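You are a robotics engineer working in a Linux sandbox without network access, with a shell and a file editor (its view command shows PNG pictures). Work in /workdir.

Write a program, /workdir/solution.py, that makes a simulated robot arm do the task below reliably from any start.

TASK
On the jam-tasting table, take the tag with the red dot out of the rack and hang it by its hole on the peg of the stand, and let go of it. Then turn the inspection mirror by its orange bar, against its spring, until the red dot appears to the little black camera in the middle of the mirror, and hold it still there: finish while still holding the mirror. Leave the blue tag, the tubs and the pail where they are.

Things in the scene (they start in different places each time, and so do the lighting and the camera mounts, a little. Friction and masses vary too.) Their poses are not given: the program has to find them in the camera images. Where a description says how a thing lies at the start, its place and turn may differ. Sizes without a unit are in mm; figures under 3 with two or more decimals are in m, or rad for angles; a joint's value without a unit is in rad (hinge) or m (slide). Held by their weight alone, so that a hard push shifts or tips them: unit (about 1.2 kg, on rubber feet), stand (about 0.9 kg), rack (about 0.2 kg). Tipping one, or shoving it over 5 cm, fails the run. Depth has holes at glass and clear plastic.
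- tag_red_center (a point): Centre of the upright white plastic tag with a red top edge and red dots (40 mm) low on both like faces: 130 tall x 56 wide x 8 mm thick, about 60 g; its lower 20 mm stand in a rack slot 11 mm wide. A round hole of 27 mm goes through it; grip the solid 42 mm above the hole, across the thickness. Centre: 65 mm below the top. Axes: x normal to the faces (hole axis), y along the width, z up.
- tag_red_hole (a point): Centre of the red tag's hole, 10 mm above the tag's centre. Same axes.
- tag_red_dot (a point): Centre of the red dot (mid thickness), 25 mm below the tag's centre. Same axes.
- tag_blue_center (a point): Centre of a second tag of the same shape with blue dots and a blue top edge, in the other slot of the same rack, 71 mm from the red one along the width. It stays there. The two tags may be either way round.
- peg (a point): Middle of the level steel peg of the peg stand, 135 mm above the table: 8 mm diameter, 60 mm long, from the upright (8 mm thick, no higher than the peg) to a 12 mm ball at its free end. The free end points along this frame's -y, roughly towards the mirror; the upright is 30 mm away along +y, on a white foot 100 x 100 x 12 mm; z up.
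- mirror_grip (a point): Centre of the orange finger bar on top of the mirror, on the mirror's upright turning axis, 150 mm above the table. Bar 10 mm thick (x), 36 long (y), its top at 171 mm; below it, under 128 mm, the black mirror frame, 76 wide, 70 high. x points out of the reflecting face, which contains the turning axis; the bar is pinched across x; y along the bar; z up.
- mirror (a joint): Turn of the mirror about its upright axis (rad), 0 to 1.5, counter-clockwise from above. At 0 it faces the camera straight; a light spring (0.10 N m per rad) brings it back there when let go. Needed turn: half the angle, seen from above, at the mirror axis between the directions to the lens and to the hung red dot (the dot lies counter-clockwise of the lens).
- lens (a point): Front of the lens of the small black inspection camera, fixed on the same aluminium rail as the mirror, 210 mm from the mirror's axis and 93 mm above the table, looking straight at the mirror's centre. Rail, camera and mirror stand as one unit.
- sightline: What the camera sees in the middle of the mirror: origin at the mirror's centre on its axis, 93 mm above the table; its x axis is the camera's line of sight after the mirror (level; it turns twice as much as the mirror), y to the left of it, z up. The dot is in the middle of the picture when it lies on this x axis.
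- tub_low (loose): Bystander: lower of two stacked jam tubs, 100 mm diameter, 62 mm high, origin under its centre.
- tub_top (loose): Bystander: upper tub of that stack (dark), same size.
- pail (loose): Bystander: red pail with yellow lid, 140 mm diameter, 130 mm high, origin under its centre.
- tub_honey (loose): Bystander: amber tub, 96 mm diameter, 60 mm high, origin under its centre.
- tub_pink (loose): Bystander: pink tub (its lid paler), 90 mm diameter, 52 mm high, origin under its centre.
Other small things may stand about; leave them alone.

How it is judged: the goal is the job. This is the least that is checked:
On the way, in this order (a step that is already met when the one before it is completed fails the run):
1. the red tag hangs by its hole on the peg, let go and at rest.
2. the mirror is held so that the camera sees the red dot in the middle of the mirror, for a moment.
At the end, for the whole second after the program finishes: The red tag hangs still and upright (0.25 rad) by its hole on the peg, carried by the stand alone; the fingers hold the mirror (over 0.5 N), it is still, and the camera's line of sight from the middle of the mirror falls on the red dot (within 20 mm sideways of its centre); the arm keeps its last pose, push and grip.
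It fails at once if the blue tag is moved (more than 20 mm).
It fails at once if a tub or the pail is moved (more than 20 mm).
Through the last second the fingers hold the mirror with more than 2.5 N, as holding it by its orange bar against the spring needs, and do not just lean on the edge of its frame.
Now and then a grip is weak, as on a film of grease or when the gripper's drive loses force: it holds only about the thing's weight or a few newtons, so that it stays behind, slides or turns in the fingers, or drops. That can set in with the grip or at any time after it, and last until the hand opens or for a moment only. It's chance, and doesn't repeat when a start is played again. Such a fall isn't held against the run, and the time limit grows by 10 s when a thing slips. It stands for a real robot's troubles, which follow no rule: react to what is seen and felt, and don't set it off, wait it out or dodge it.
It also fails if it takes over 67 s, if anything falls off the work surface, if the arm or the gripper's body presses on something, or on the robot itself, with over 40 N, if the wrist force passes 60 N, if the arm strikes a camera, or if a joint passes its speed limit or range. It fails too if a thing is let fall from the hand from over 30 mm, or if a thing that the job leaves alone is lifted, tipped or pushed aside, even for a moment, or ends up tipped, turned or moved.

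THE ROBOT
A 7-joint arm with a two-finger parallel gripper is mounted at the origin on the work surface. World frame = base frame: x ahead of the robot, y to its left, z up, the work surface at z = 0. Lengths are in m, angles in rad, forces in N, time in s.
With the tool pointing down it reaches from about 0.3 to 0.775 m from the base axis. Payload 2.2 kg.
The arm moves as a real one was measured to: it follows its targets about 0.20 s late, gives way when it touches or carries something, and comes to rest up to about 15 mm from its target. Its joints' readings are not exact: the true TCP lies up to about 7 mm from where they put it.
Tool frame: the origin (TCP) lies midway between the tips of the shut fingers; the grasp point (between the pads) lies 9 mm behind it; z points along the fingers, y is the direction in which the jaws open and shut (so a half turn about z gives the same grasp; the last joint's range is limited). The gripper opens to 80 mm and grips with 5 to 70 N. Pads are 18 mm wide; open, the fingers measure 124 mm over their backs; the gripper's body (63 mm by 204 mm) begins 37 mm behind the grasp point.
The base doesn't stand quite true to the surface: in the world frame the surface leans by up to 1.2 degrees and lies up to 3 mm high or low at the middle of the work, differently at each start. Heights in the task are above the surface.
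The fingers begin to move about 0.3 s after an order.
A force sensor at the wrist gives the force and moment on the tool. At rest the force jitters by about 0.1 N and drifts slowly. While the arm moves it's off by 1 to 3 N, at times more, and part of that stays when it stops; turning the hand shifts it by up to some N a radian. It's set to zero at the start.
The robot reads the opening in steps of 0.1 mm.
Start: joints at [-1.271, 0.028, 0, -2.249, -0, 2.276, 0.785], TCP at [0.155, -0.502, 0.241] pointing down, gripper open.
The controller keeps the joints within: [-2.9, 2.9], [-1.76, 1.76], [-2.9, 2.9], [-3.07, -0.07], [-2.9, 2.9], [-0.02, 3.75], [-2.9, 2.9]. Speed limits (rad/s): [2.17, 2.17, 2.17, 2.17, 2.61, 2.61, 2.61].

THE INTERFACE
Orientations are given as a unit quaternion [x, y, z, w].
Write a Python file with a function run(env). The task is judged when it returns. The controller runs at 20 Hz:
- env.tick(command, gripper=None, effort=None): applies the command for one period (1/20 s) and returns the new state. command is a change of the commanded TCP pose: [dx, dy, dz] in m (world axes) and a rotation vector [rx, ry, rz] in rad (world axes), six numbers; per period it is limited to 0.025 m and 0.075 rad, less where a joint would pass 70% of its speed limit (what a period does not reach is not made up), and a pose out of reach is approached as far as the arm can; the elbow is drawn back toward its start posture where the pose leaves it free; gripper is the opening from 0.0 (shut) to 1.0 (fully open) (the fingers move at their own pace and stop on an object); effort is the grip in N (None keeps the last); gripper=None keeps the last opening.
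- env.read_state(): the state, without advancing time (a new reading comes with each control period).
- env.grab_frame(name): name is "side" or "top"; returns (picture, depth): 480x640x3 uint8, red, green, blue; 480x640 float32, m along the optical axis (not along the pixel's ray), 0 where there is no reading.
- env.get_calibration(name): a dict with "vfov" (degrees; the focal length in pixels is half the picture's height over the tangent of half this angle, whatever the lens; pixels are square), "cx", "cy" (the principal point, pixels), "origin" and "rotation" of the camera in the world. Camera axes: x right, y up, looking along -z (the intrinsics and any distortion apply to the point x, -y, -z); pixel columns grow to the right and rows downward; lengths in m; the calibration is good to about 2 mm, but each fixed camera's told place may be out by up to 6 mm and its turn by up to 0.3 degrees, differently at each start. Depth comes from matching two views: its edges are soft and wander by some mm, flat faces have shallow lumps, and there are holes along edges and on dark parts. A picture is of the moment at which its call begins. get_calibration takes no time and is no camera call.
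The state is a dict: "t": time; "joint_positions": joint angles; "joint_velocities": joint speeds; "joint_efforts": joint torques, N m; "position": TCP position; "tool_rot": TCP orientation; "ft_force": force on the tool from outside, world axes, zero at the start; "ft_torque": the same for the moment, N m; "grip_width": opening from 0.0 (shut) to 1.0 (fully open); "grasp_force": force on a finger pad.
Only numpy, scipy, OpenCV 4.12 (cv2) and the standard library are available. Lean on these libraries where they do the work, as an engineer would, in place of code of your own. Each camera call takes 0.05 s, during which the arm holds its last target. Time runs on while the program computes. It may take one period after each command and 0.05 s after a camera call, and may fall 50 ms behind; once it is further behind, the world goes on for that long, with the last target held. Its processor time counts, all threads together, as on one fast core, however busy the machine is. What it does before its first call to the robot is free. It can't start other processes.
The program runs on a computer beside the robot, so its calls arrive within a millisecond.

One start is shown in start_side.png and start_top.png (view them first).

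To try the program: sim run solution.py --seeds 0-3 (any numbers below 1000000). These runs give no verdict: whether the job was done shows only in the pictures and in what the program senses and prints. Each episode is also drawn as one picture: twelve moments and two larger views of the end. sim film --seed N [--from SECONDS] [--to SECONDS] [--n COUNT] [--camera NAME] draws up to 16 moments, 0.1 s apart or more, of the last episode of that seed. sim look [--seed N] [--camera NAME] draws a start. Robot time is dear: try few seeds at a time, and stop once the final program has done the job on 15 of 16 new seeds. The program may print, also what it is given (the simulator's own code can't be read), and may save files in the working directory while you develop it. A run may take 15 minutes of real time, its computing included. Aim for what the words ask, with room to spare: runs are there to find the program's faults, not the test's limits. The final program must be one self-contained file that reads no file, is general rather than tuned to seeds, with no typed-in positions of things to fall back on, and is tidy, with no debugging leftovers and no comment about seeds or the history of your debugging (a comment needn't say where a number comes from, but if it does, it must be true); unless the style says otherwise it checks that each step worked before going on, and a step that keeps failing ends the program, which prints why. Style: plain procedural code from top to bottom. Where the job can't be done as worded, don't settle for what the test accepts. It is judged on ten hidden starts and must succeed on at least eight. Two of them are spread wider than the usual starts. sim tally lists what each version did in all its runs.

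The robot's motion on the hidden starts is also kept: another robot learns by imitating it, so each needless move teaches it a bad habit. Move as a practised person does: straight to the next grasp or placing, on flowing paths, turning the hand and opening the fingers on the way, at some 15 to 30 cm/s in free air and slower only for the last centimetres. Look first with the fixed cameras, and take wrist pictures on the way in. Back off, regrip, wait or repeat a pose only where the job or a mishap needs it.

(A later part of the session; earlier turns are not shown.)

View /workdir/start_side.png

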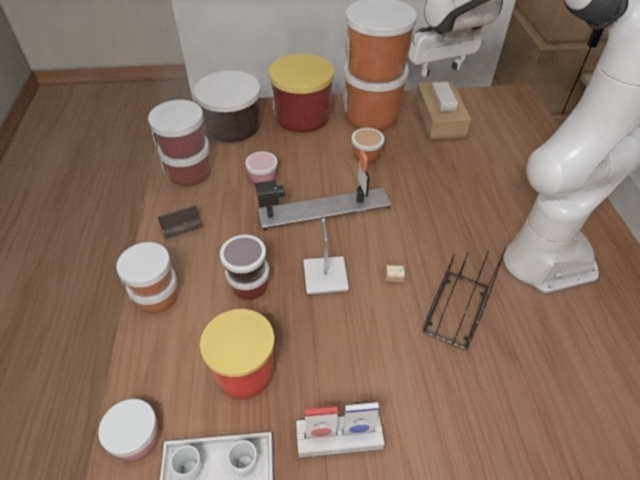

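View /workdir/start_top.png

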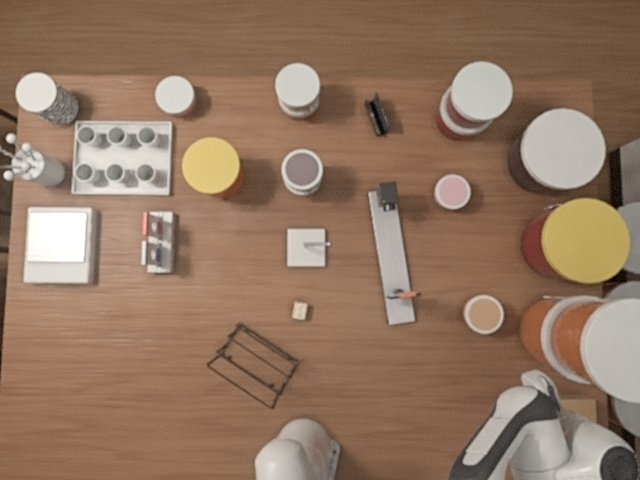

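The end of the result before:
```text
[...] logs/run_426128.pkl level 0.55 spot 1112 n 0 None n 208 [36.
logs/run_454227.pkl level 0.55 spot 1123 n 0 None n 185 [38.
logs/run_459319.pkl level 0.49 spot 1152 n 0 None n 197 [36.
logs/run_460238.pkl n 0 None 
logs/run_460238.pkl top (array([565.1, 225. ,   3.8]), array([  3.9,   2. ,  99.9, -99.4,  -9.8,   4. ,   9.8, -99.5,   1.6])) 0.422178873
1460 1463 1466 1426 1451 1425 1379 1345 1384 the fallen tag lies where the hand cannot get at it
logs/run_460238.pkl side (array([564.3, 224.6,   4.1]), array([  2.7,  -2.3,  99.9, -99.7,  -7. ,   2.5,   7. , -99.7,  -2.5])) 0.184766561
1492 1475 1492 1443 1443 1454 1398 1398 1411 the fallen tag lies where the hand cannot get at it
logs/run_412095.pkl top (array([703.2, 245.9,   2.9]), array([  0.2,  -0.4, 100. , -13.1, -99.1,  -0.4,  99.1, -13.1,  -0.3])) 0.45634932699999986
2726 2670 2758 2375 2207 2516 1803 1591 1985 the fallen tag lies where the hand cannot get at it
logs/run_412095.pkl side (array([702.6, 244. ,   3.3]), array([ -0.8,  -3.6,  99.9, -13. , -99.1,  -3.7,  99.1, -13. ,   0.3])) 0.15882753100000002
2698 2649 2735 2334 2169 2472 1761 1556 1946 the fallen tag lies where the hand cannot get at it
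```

```bash
cd /workdir && sim run solution.py --seeds 300-307
```

```text
seed 300: ran (18.85 s)
  peaks (forces smoothed over 0.04 s; joint_speed as a share of its limit): {'wrist_N': 8.23, 'joint_speed': 0.47}
  printed:
    The tag hangs on the peg and the mirror is held on its dot.
seed 301: ran (17.65 s)
  peaks (forces smoothed over 0.04 s; joint_speed as a share of its limit): {'wrist_N': 3.88, 'joint_speed': 0.35}
  printed:
    The tag hangs on the peg and the mirror is held on its dot.
seed 302: ran (18.65 s)
  peaks (forces smoothed over 0.04 s; joint_speed as a share of its limit): {'wrist_N': 9.17, 'joint_speed': 0.54}
  printed:
    The tag hangs on the peg and the mirror is held on its dot.
seed 303: ran (17.95 s, 0.05 s of it while the program computed)
  peaks (forces smoothed over 0.04 s; joint_speed as a share of its limit): {'wrist_N': 5.5, 'joint_speed': 0.59}
  printed:
    The tag hangs on the peg and the mirror is held on its dot.
seed 304: ran (18.65 s)
  peaks (forces smoothed over 0.04 s; joint_speed as a share of its limit): {'wrist_N': 6.28, 'joint_speed': 0.37}
  printed:
    The tag hangs on the peg and the mirror is held on its dot.
seed 305: ran (19.25 s)
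  peaks (forces smoothed over 0.04 s; joint_speed as a share of its limit): {'wrist_N': 4.49, 'joint_speed': 0.47}
  printed:
    The tag hangs on the peg and the mirror is held on its dot.
seed 306: ran (17.95 s)
  peaks (forces smoothed over 0.04 s; joint_speed as a share of its limit): {'wrist_N': 8.06, 'joint_speed': 0.39}
  printed:
    The tag hangs on the peg and the mirror is held on its dot.
seed 307: ran (18.95 s, 0.05 s of it while the program computed)
  peaks (forces smoothed over 0.04 s; joint_speed as a share of its limit): {'wrist_N': 7.39, 'joint_speed': 0.44}
  printed:
    The tag hangs on the peg and the mirror is held on its dot.
seed 300 drawn, picture: /workdir/pics/film_82_300.png
seed 301 drawn, picture: /workdir/pics/film_82_301.png
seed 302 drawn, picture: /workdir/pics/film_82_302.png
seed 303 drawn, picture: /workdir/pics/film_82_303.png
seed 304 drawn, picture: /workdir/pics/film_82_304.png
seed 305 drawn, picture: /workdir/pics/film_82_305.png
seed 306 drawn, picture: /workdir/pics/film_82_306.png
seed 307 drawn, picture: /workdir/pics/film_82_307.png
8 run
```

```bash
cd /workdir && sim run solution.py --seeds 308-315; sim tally | tail -2
python3 - <<'E'
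import cv2,glob,numpy as np
for k in range(4):
    ims=[cv2.imread(sorted(glob.glob(f'pics/film_*_{s}.png'))[-1])[675:] for s in range(300+4*k,304+4*k)]
    print(ims[0].shape)
    cv2.imwrite(f'pics/end{k}.png',np.vstack(ims))
E
```

```text
seed 308: ran (18.6 s)
  peaks (forces smoothed over 0.04 s; joint_speed as a share of its limit): {'wrist_N': 6.92, 'joint_speed': 0.51}
  printed:
    The tag hangs on the peg and the mirror is held on its dot.
seed 309: ran (18.4 s)
  peaks (forces smoothed over 0.04 s; joint_speed as a share of its limit): {'wrist_N': 7.53, 'joint_speed': 0.48}
  printed:
    The tag hangs on the peg and the mirror is held on its dot.
seed 310: ran (19.75 s)
  peaks (forces smoothed over 0.04 s; joint_speed as a share of its limit): {'wrist_N': 5.99, 'joint_speed': 0.48}
  printed:
    The tag hangs on the peg and the mirror is held on its dot.
seed 311: ran (19.4 s, 0.05 s of it while the program computed)
  peaks (forces smoothed over 0.04 s; joint_speed as a share of its limit): {'wrist_N': 6.12, 'joint_speed': 0.45}
  printed:
    The tag hangs on the peg and the mirror is held on its dot.
seed 312: ran (18.75 s)
  peaks (forces smoothed over 0.04 s; joint_speed as a share of its limit): {'wrist_N': 4.73, 'joint_speed': 0.58}
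  printed:
    The tag hangs on the peg and the mirror is held on its dot.
seed 313: ran (19.1 s)
  peaks (forces smoothed over 0.04 s; joint_speed as a share of its limit): {'wrist_N': 7.81, 'joint_speed': 0.47}
  printed:
    The tag hangs on the peg and the mirror is held on its dot.
seed 314: ran (19.7 s)
  peaks (forces smoothed over 0.04 s; joint_speed as a share of its limit): {'wrist_N': 6.61, 'joint_speed': 0.43}
  printed:
    The tag hangs on the peg and the mirror is held on its dot.
seed 315: ran (17.95 s)
  peaks (forces smoothed over 0.04 s; joint_speed as a share of its limit): {'wrist_N': 4.64, 'joint_speed': 0.43}
  printed:
    The tag hangs on the peg and the mirror is held on its dot.
seed 308 drawn, picture: /workdir/pics/film_90_308.png
seed 309 drawn, picture: /workdir/pics/film_90_309.png
seed 310 drawn, picture: /workdir/pics/film_90_310.png
seed 311 drawn, picture: /workdir/pics/film_90_311.png
seed 312 drawn, picture: /workdir/pics/film_90_312.png
seed 313 drawn, picture: /workdir/pics/film_90_313.png
seed 314 drawn, picture: /workdir/pics/film_90_314.png
seed 315 drawn, picture: /workdir/pics/film_90_315.png
8 run
version 20, dev/run.py: 1 runs, on seeds 214; peak wrist force 3 N, highest fall 0 mm, largest shift of a thing to be left alone 0 mm
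version 21, solution.py as it stands: 16 runs, on seeds 300-315; peak wrist force 9 N, highest fall 0 mm, largest shift of a thing to be left alone 4 mm
(450, 1200, 3)
(450, 1200, 3)
(450, 1200, 3)
(450, 1200, 3)
```

View /workdir/pics/end0.png

View /workdir/pics/end1.png

View /workdir/pics/end2.png

View /workdir/pics/end3.png

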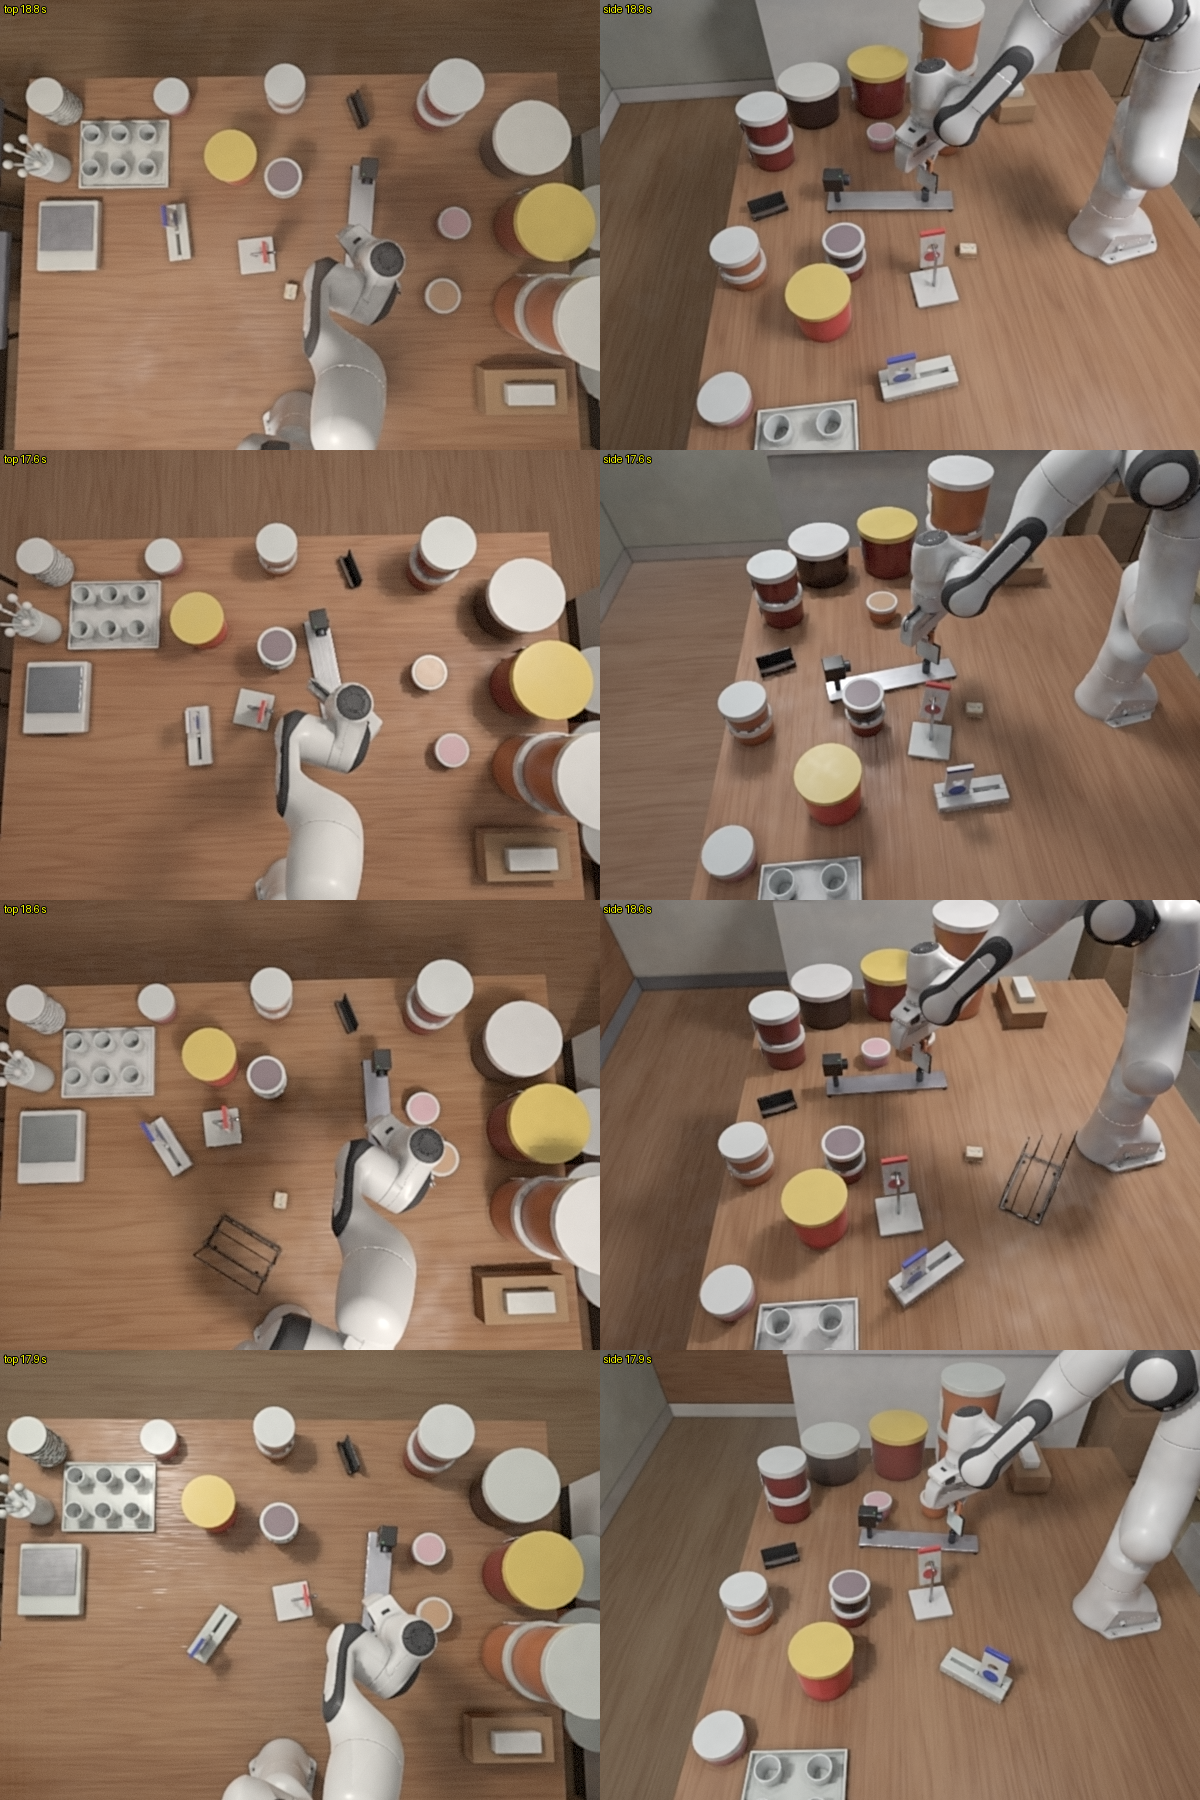

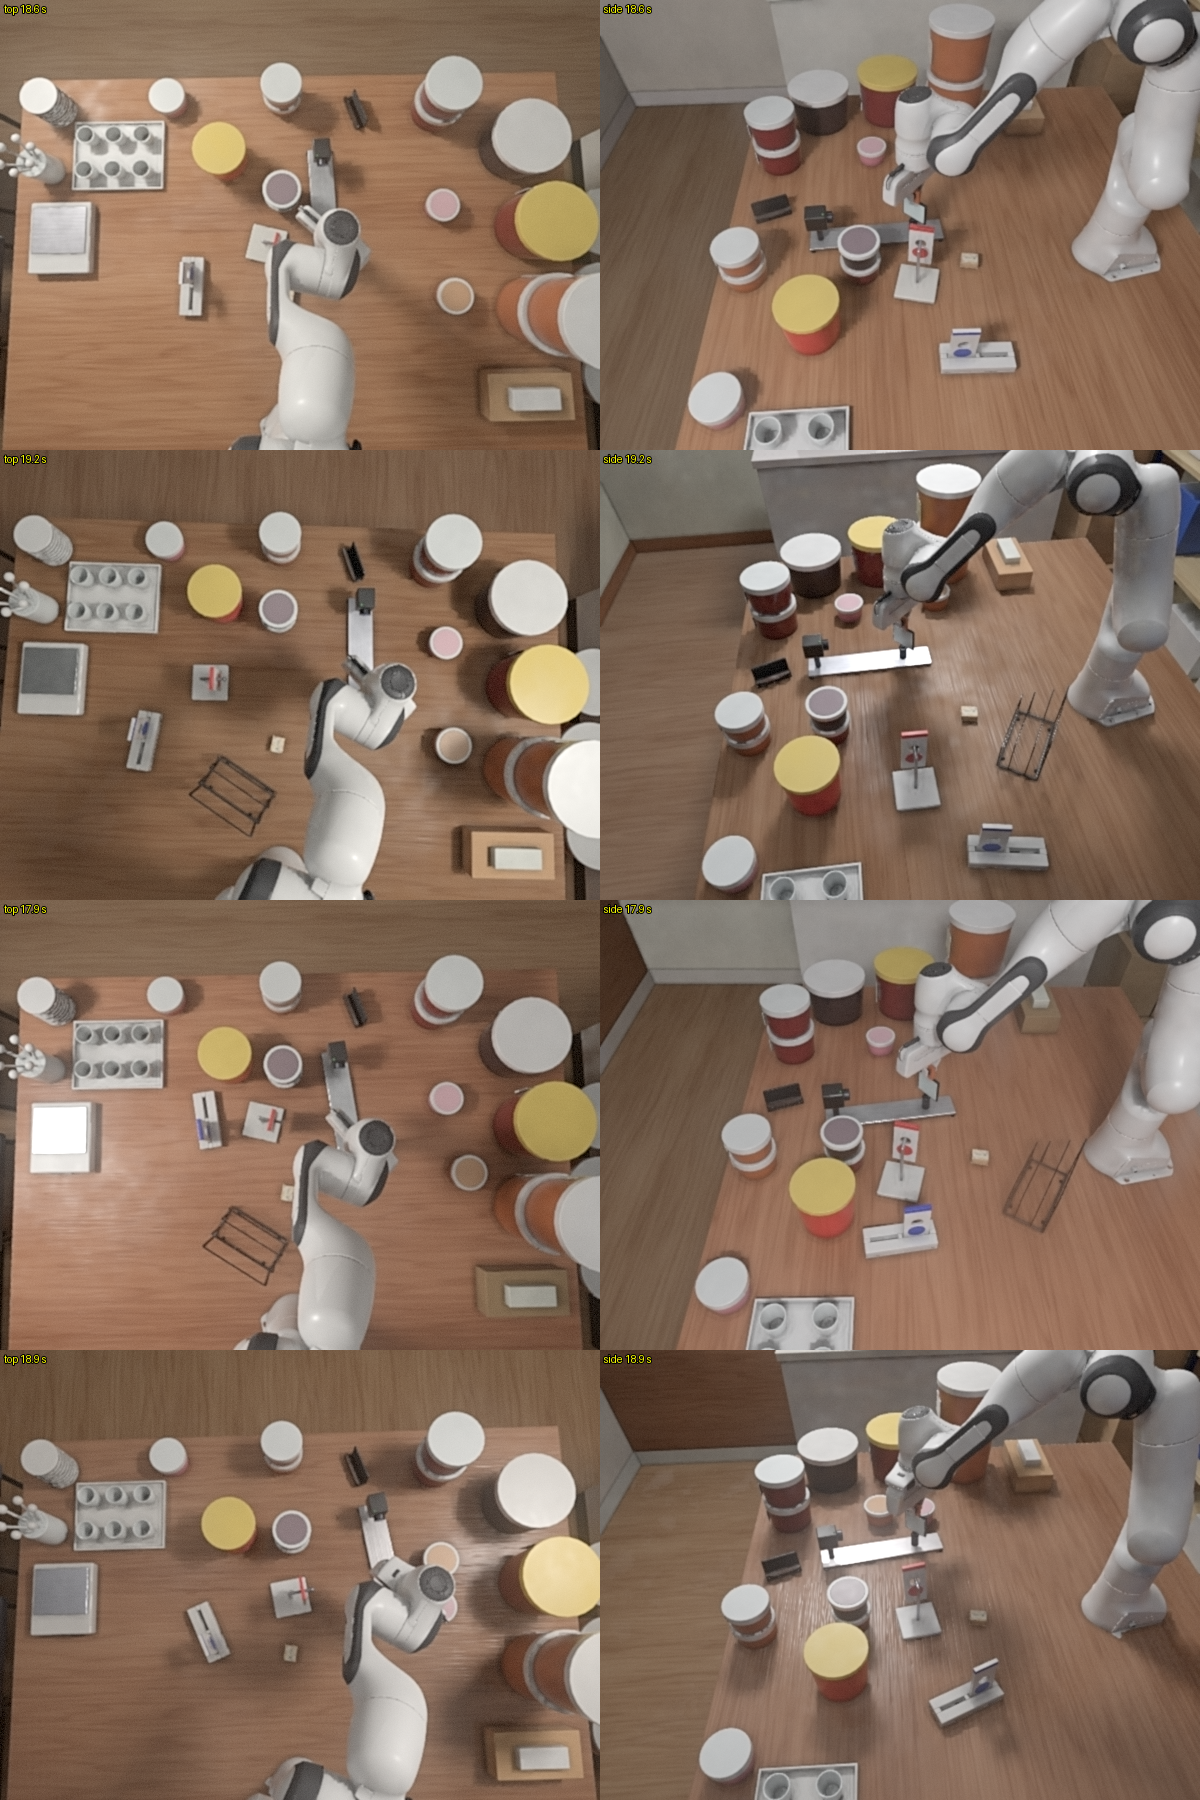

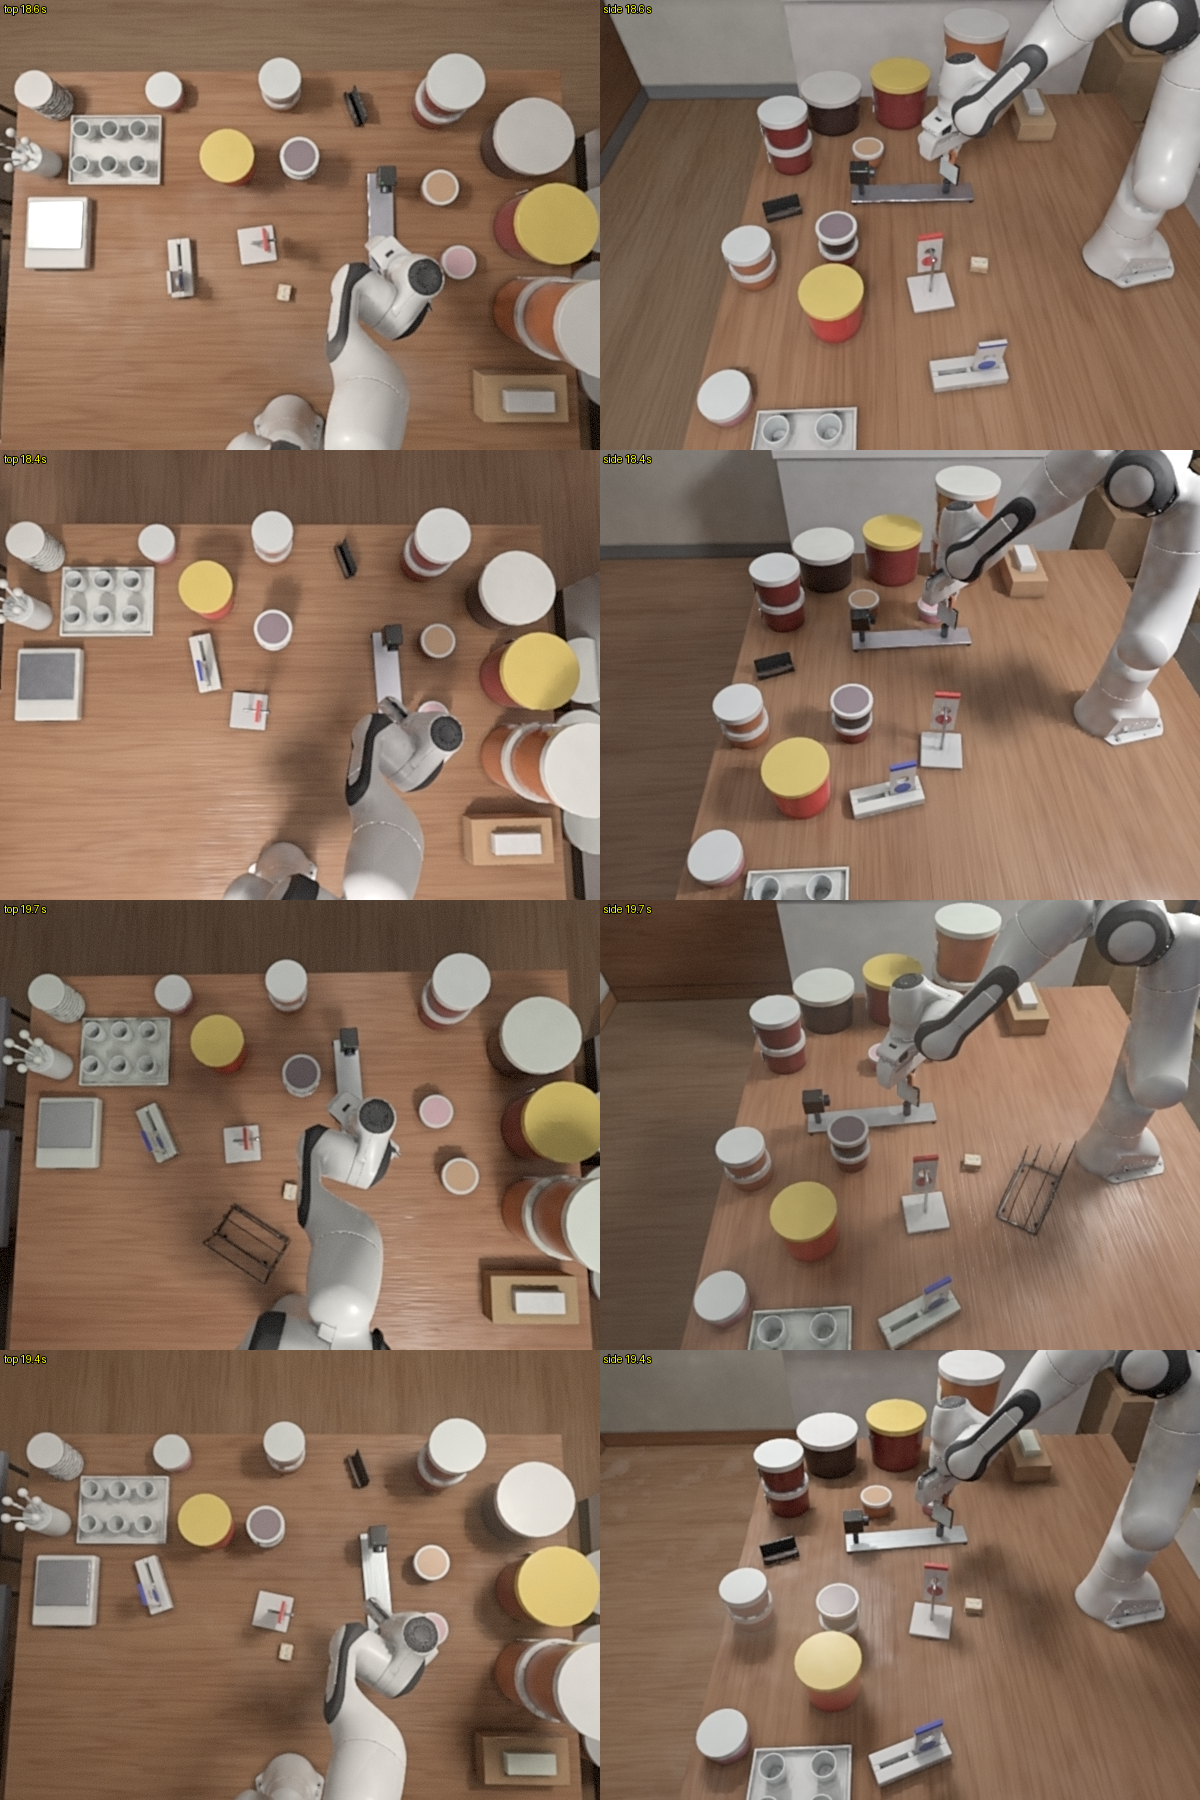

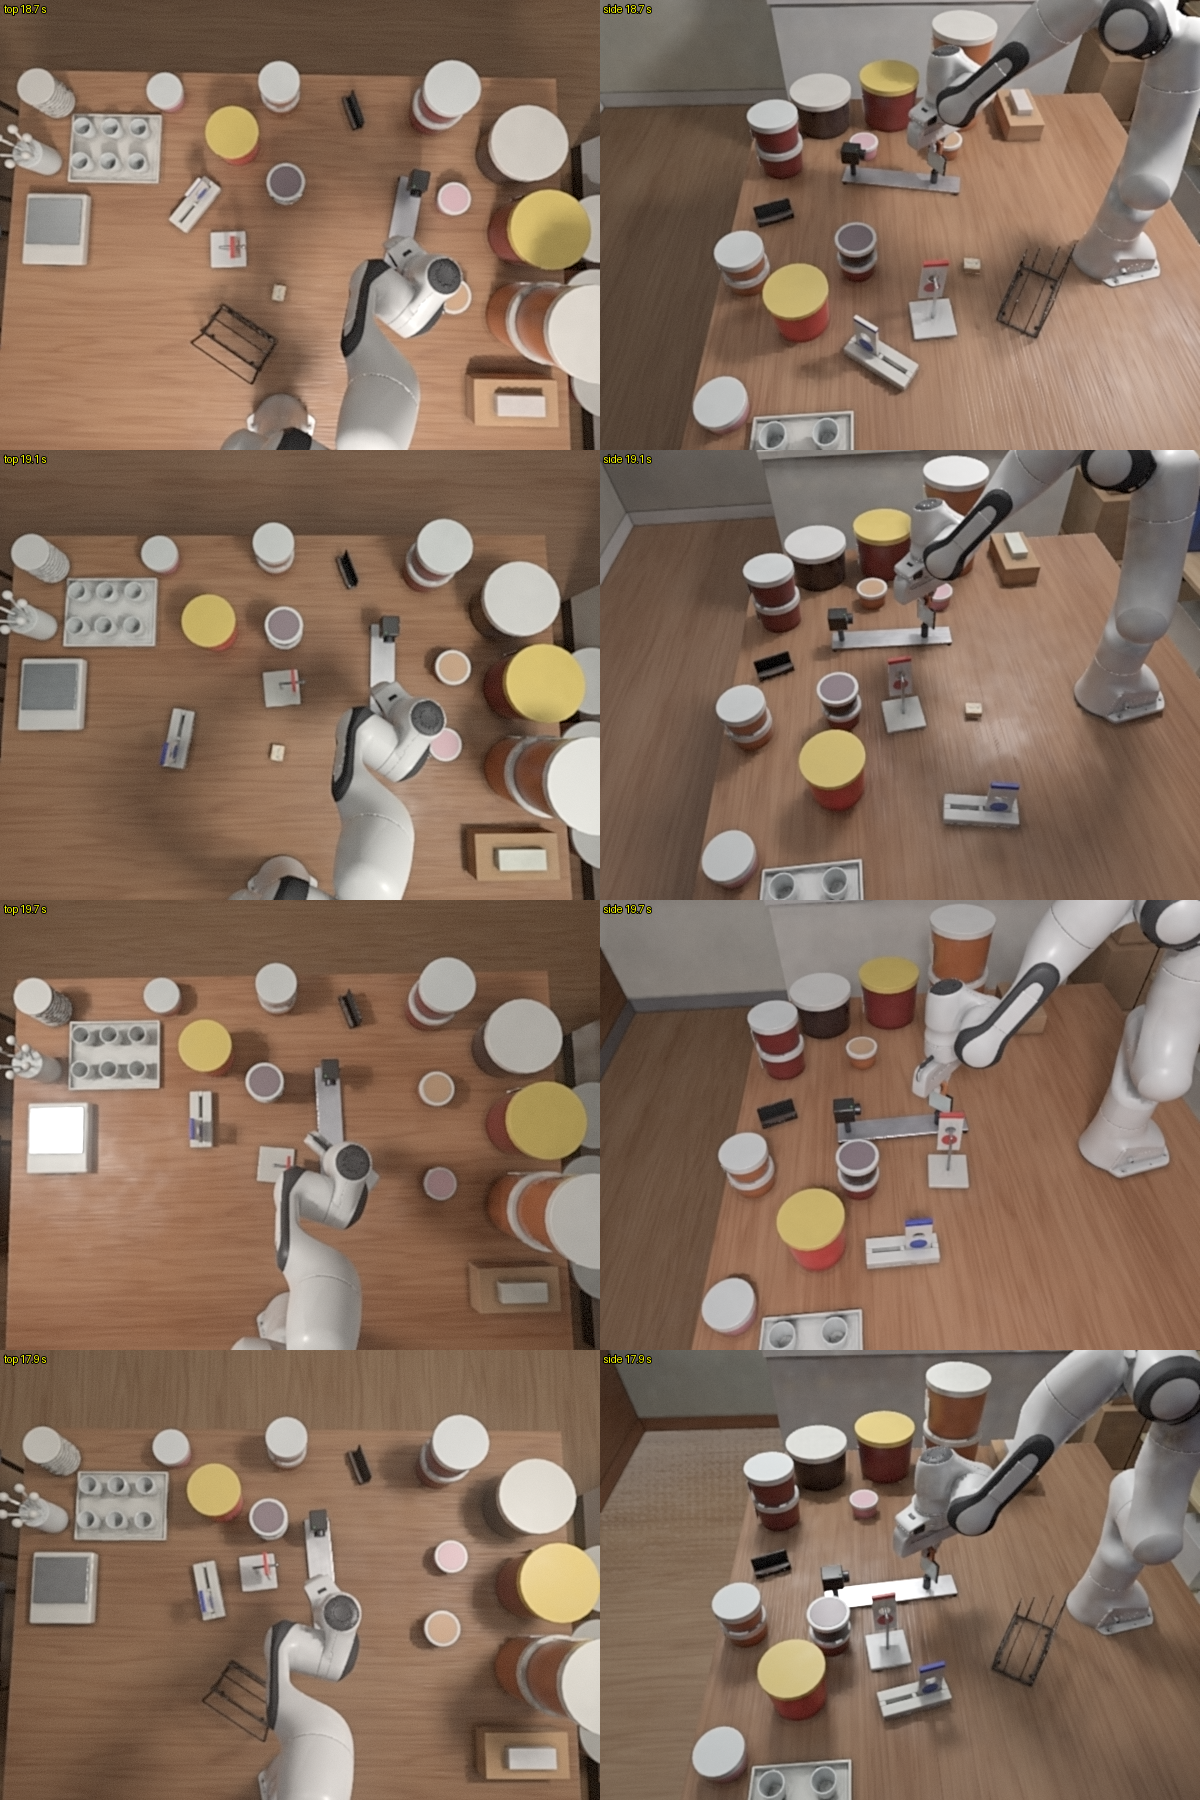

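```bash
cd /workdir && sim tally; grep -n "open(\|print(\|seed" solution.py; wc -l solution.py
```

```text
versions 1-9: 48 runs
version 10, dev/f_drop4.py: 1 runs, on seeds 14; peak wrist force 2 N, highest fall 146 mm, largest shift of a thing to be left alone 3 mm
version 11, dev/f_drop10.py: 1 runs, on seeds 12; peak wrist force 9 N, highest fall 143 mm, largest shift of a thing to be left alone 0 mm
version 12, dev/f_miss.py: 1 runs, on seeds 6; peak wrist force 4 N, highest fall 0 mm, largest shift of a thing to be left alone 2 mm
version 13, dev/f_drop4.py: 1 runs, on seeds 14; peak wrist force 8 N, highest fall 0 mm, largest shift of a thing to be left alone 4 mm
version 14, dev/f_stay.py: 1 runs, on seeds 11; peak wrist force 8 N, highest fall 0 mm, largest shift of a thing to be left alone 0 mm
version 15, dev/f_drop8.py: 1 runs, on seeds 0; peak wrist force 8 N, highest fall 0 mm, largest shift of a thing to be left alone 0 mm
version 16, dev/f_drop4.py: 1 runs, on seeds 14; peak wrist force 6 N, highest fall 146 mm, largest shift of a thing to be left alone 4 mm
version 17, dev/f_drop8.py: 1 runs, on seeds 6; peak wrist force 2 N, highest fall 152 mm, largest shift of a thing to be left alone 2 mm
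version 18, dev/f_drop14.py: 1 runs, on seeds 2; peak wrist force 2 N, highest fall 118 mm, largest shift of a thing to be left alone 1 mm
version 19, solution.py: 16 runs, on seeds 200-215; peak wrist force 10 N, highest fall 0 mm, largest shift of a thing to be left alone 4 mm
version 20, dev/run.py: 1 runs, on seeds 214; peak wrist force 3 N, highest fall 0 mm, largest shift of a thing to be left alone 0 mm
version 21, solution.py as it stands: 16 runs, on seeds 300-315; peak wrist force 9 N, highest fall 0 mm, largest shift of a thing to be left alone 4 mm
639:            print("No firm hold on the tag; gripping again.")
650:        print("The tag stayed in its slot; gripping again.")
784:        print("The hole missed the peg; looking again.")
863:            print("The fingers hit the mirror; coming down again.")
875:        print("No firm hold on the mirror; gripping again.")
891:                print("The tag is not in the hand; looking for it.")
907:        print("The tag hangs on the peg and the mirror is held on its dot.")
909:        print("Gave up:", why)
909 solution.py
```

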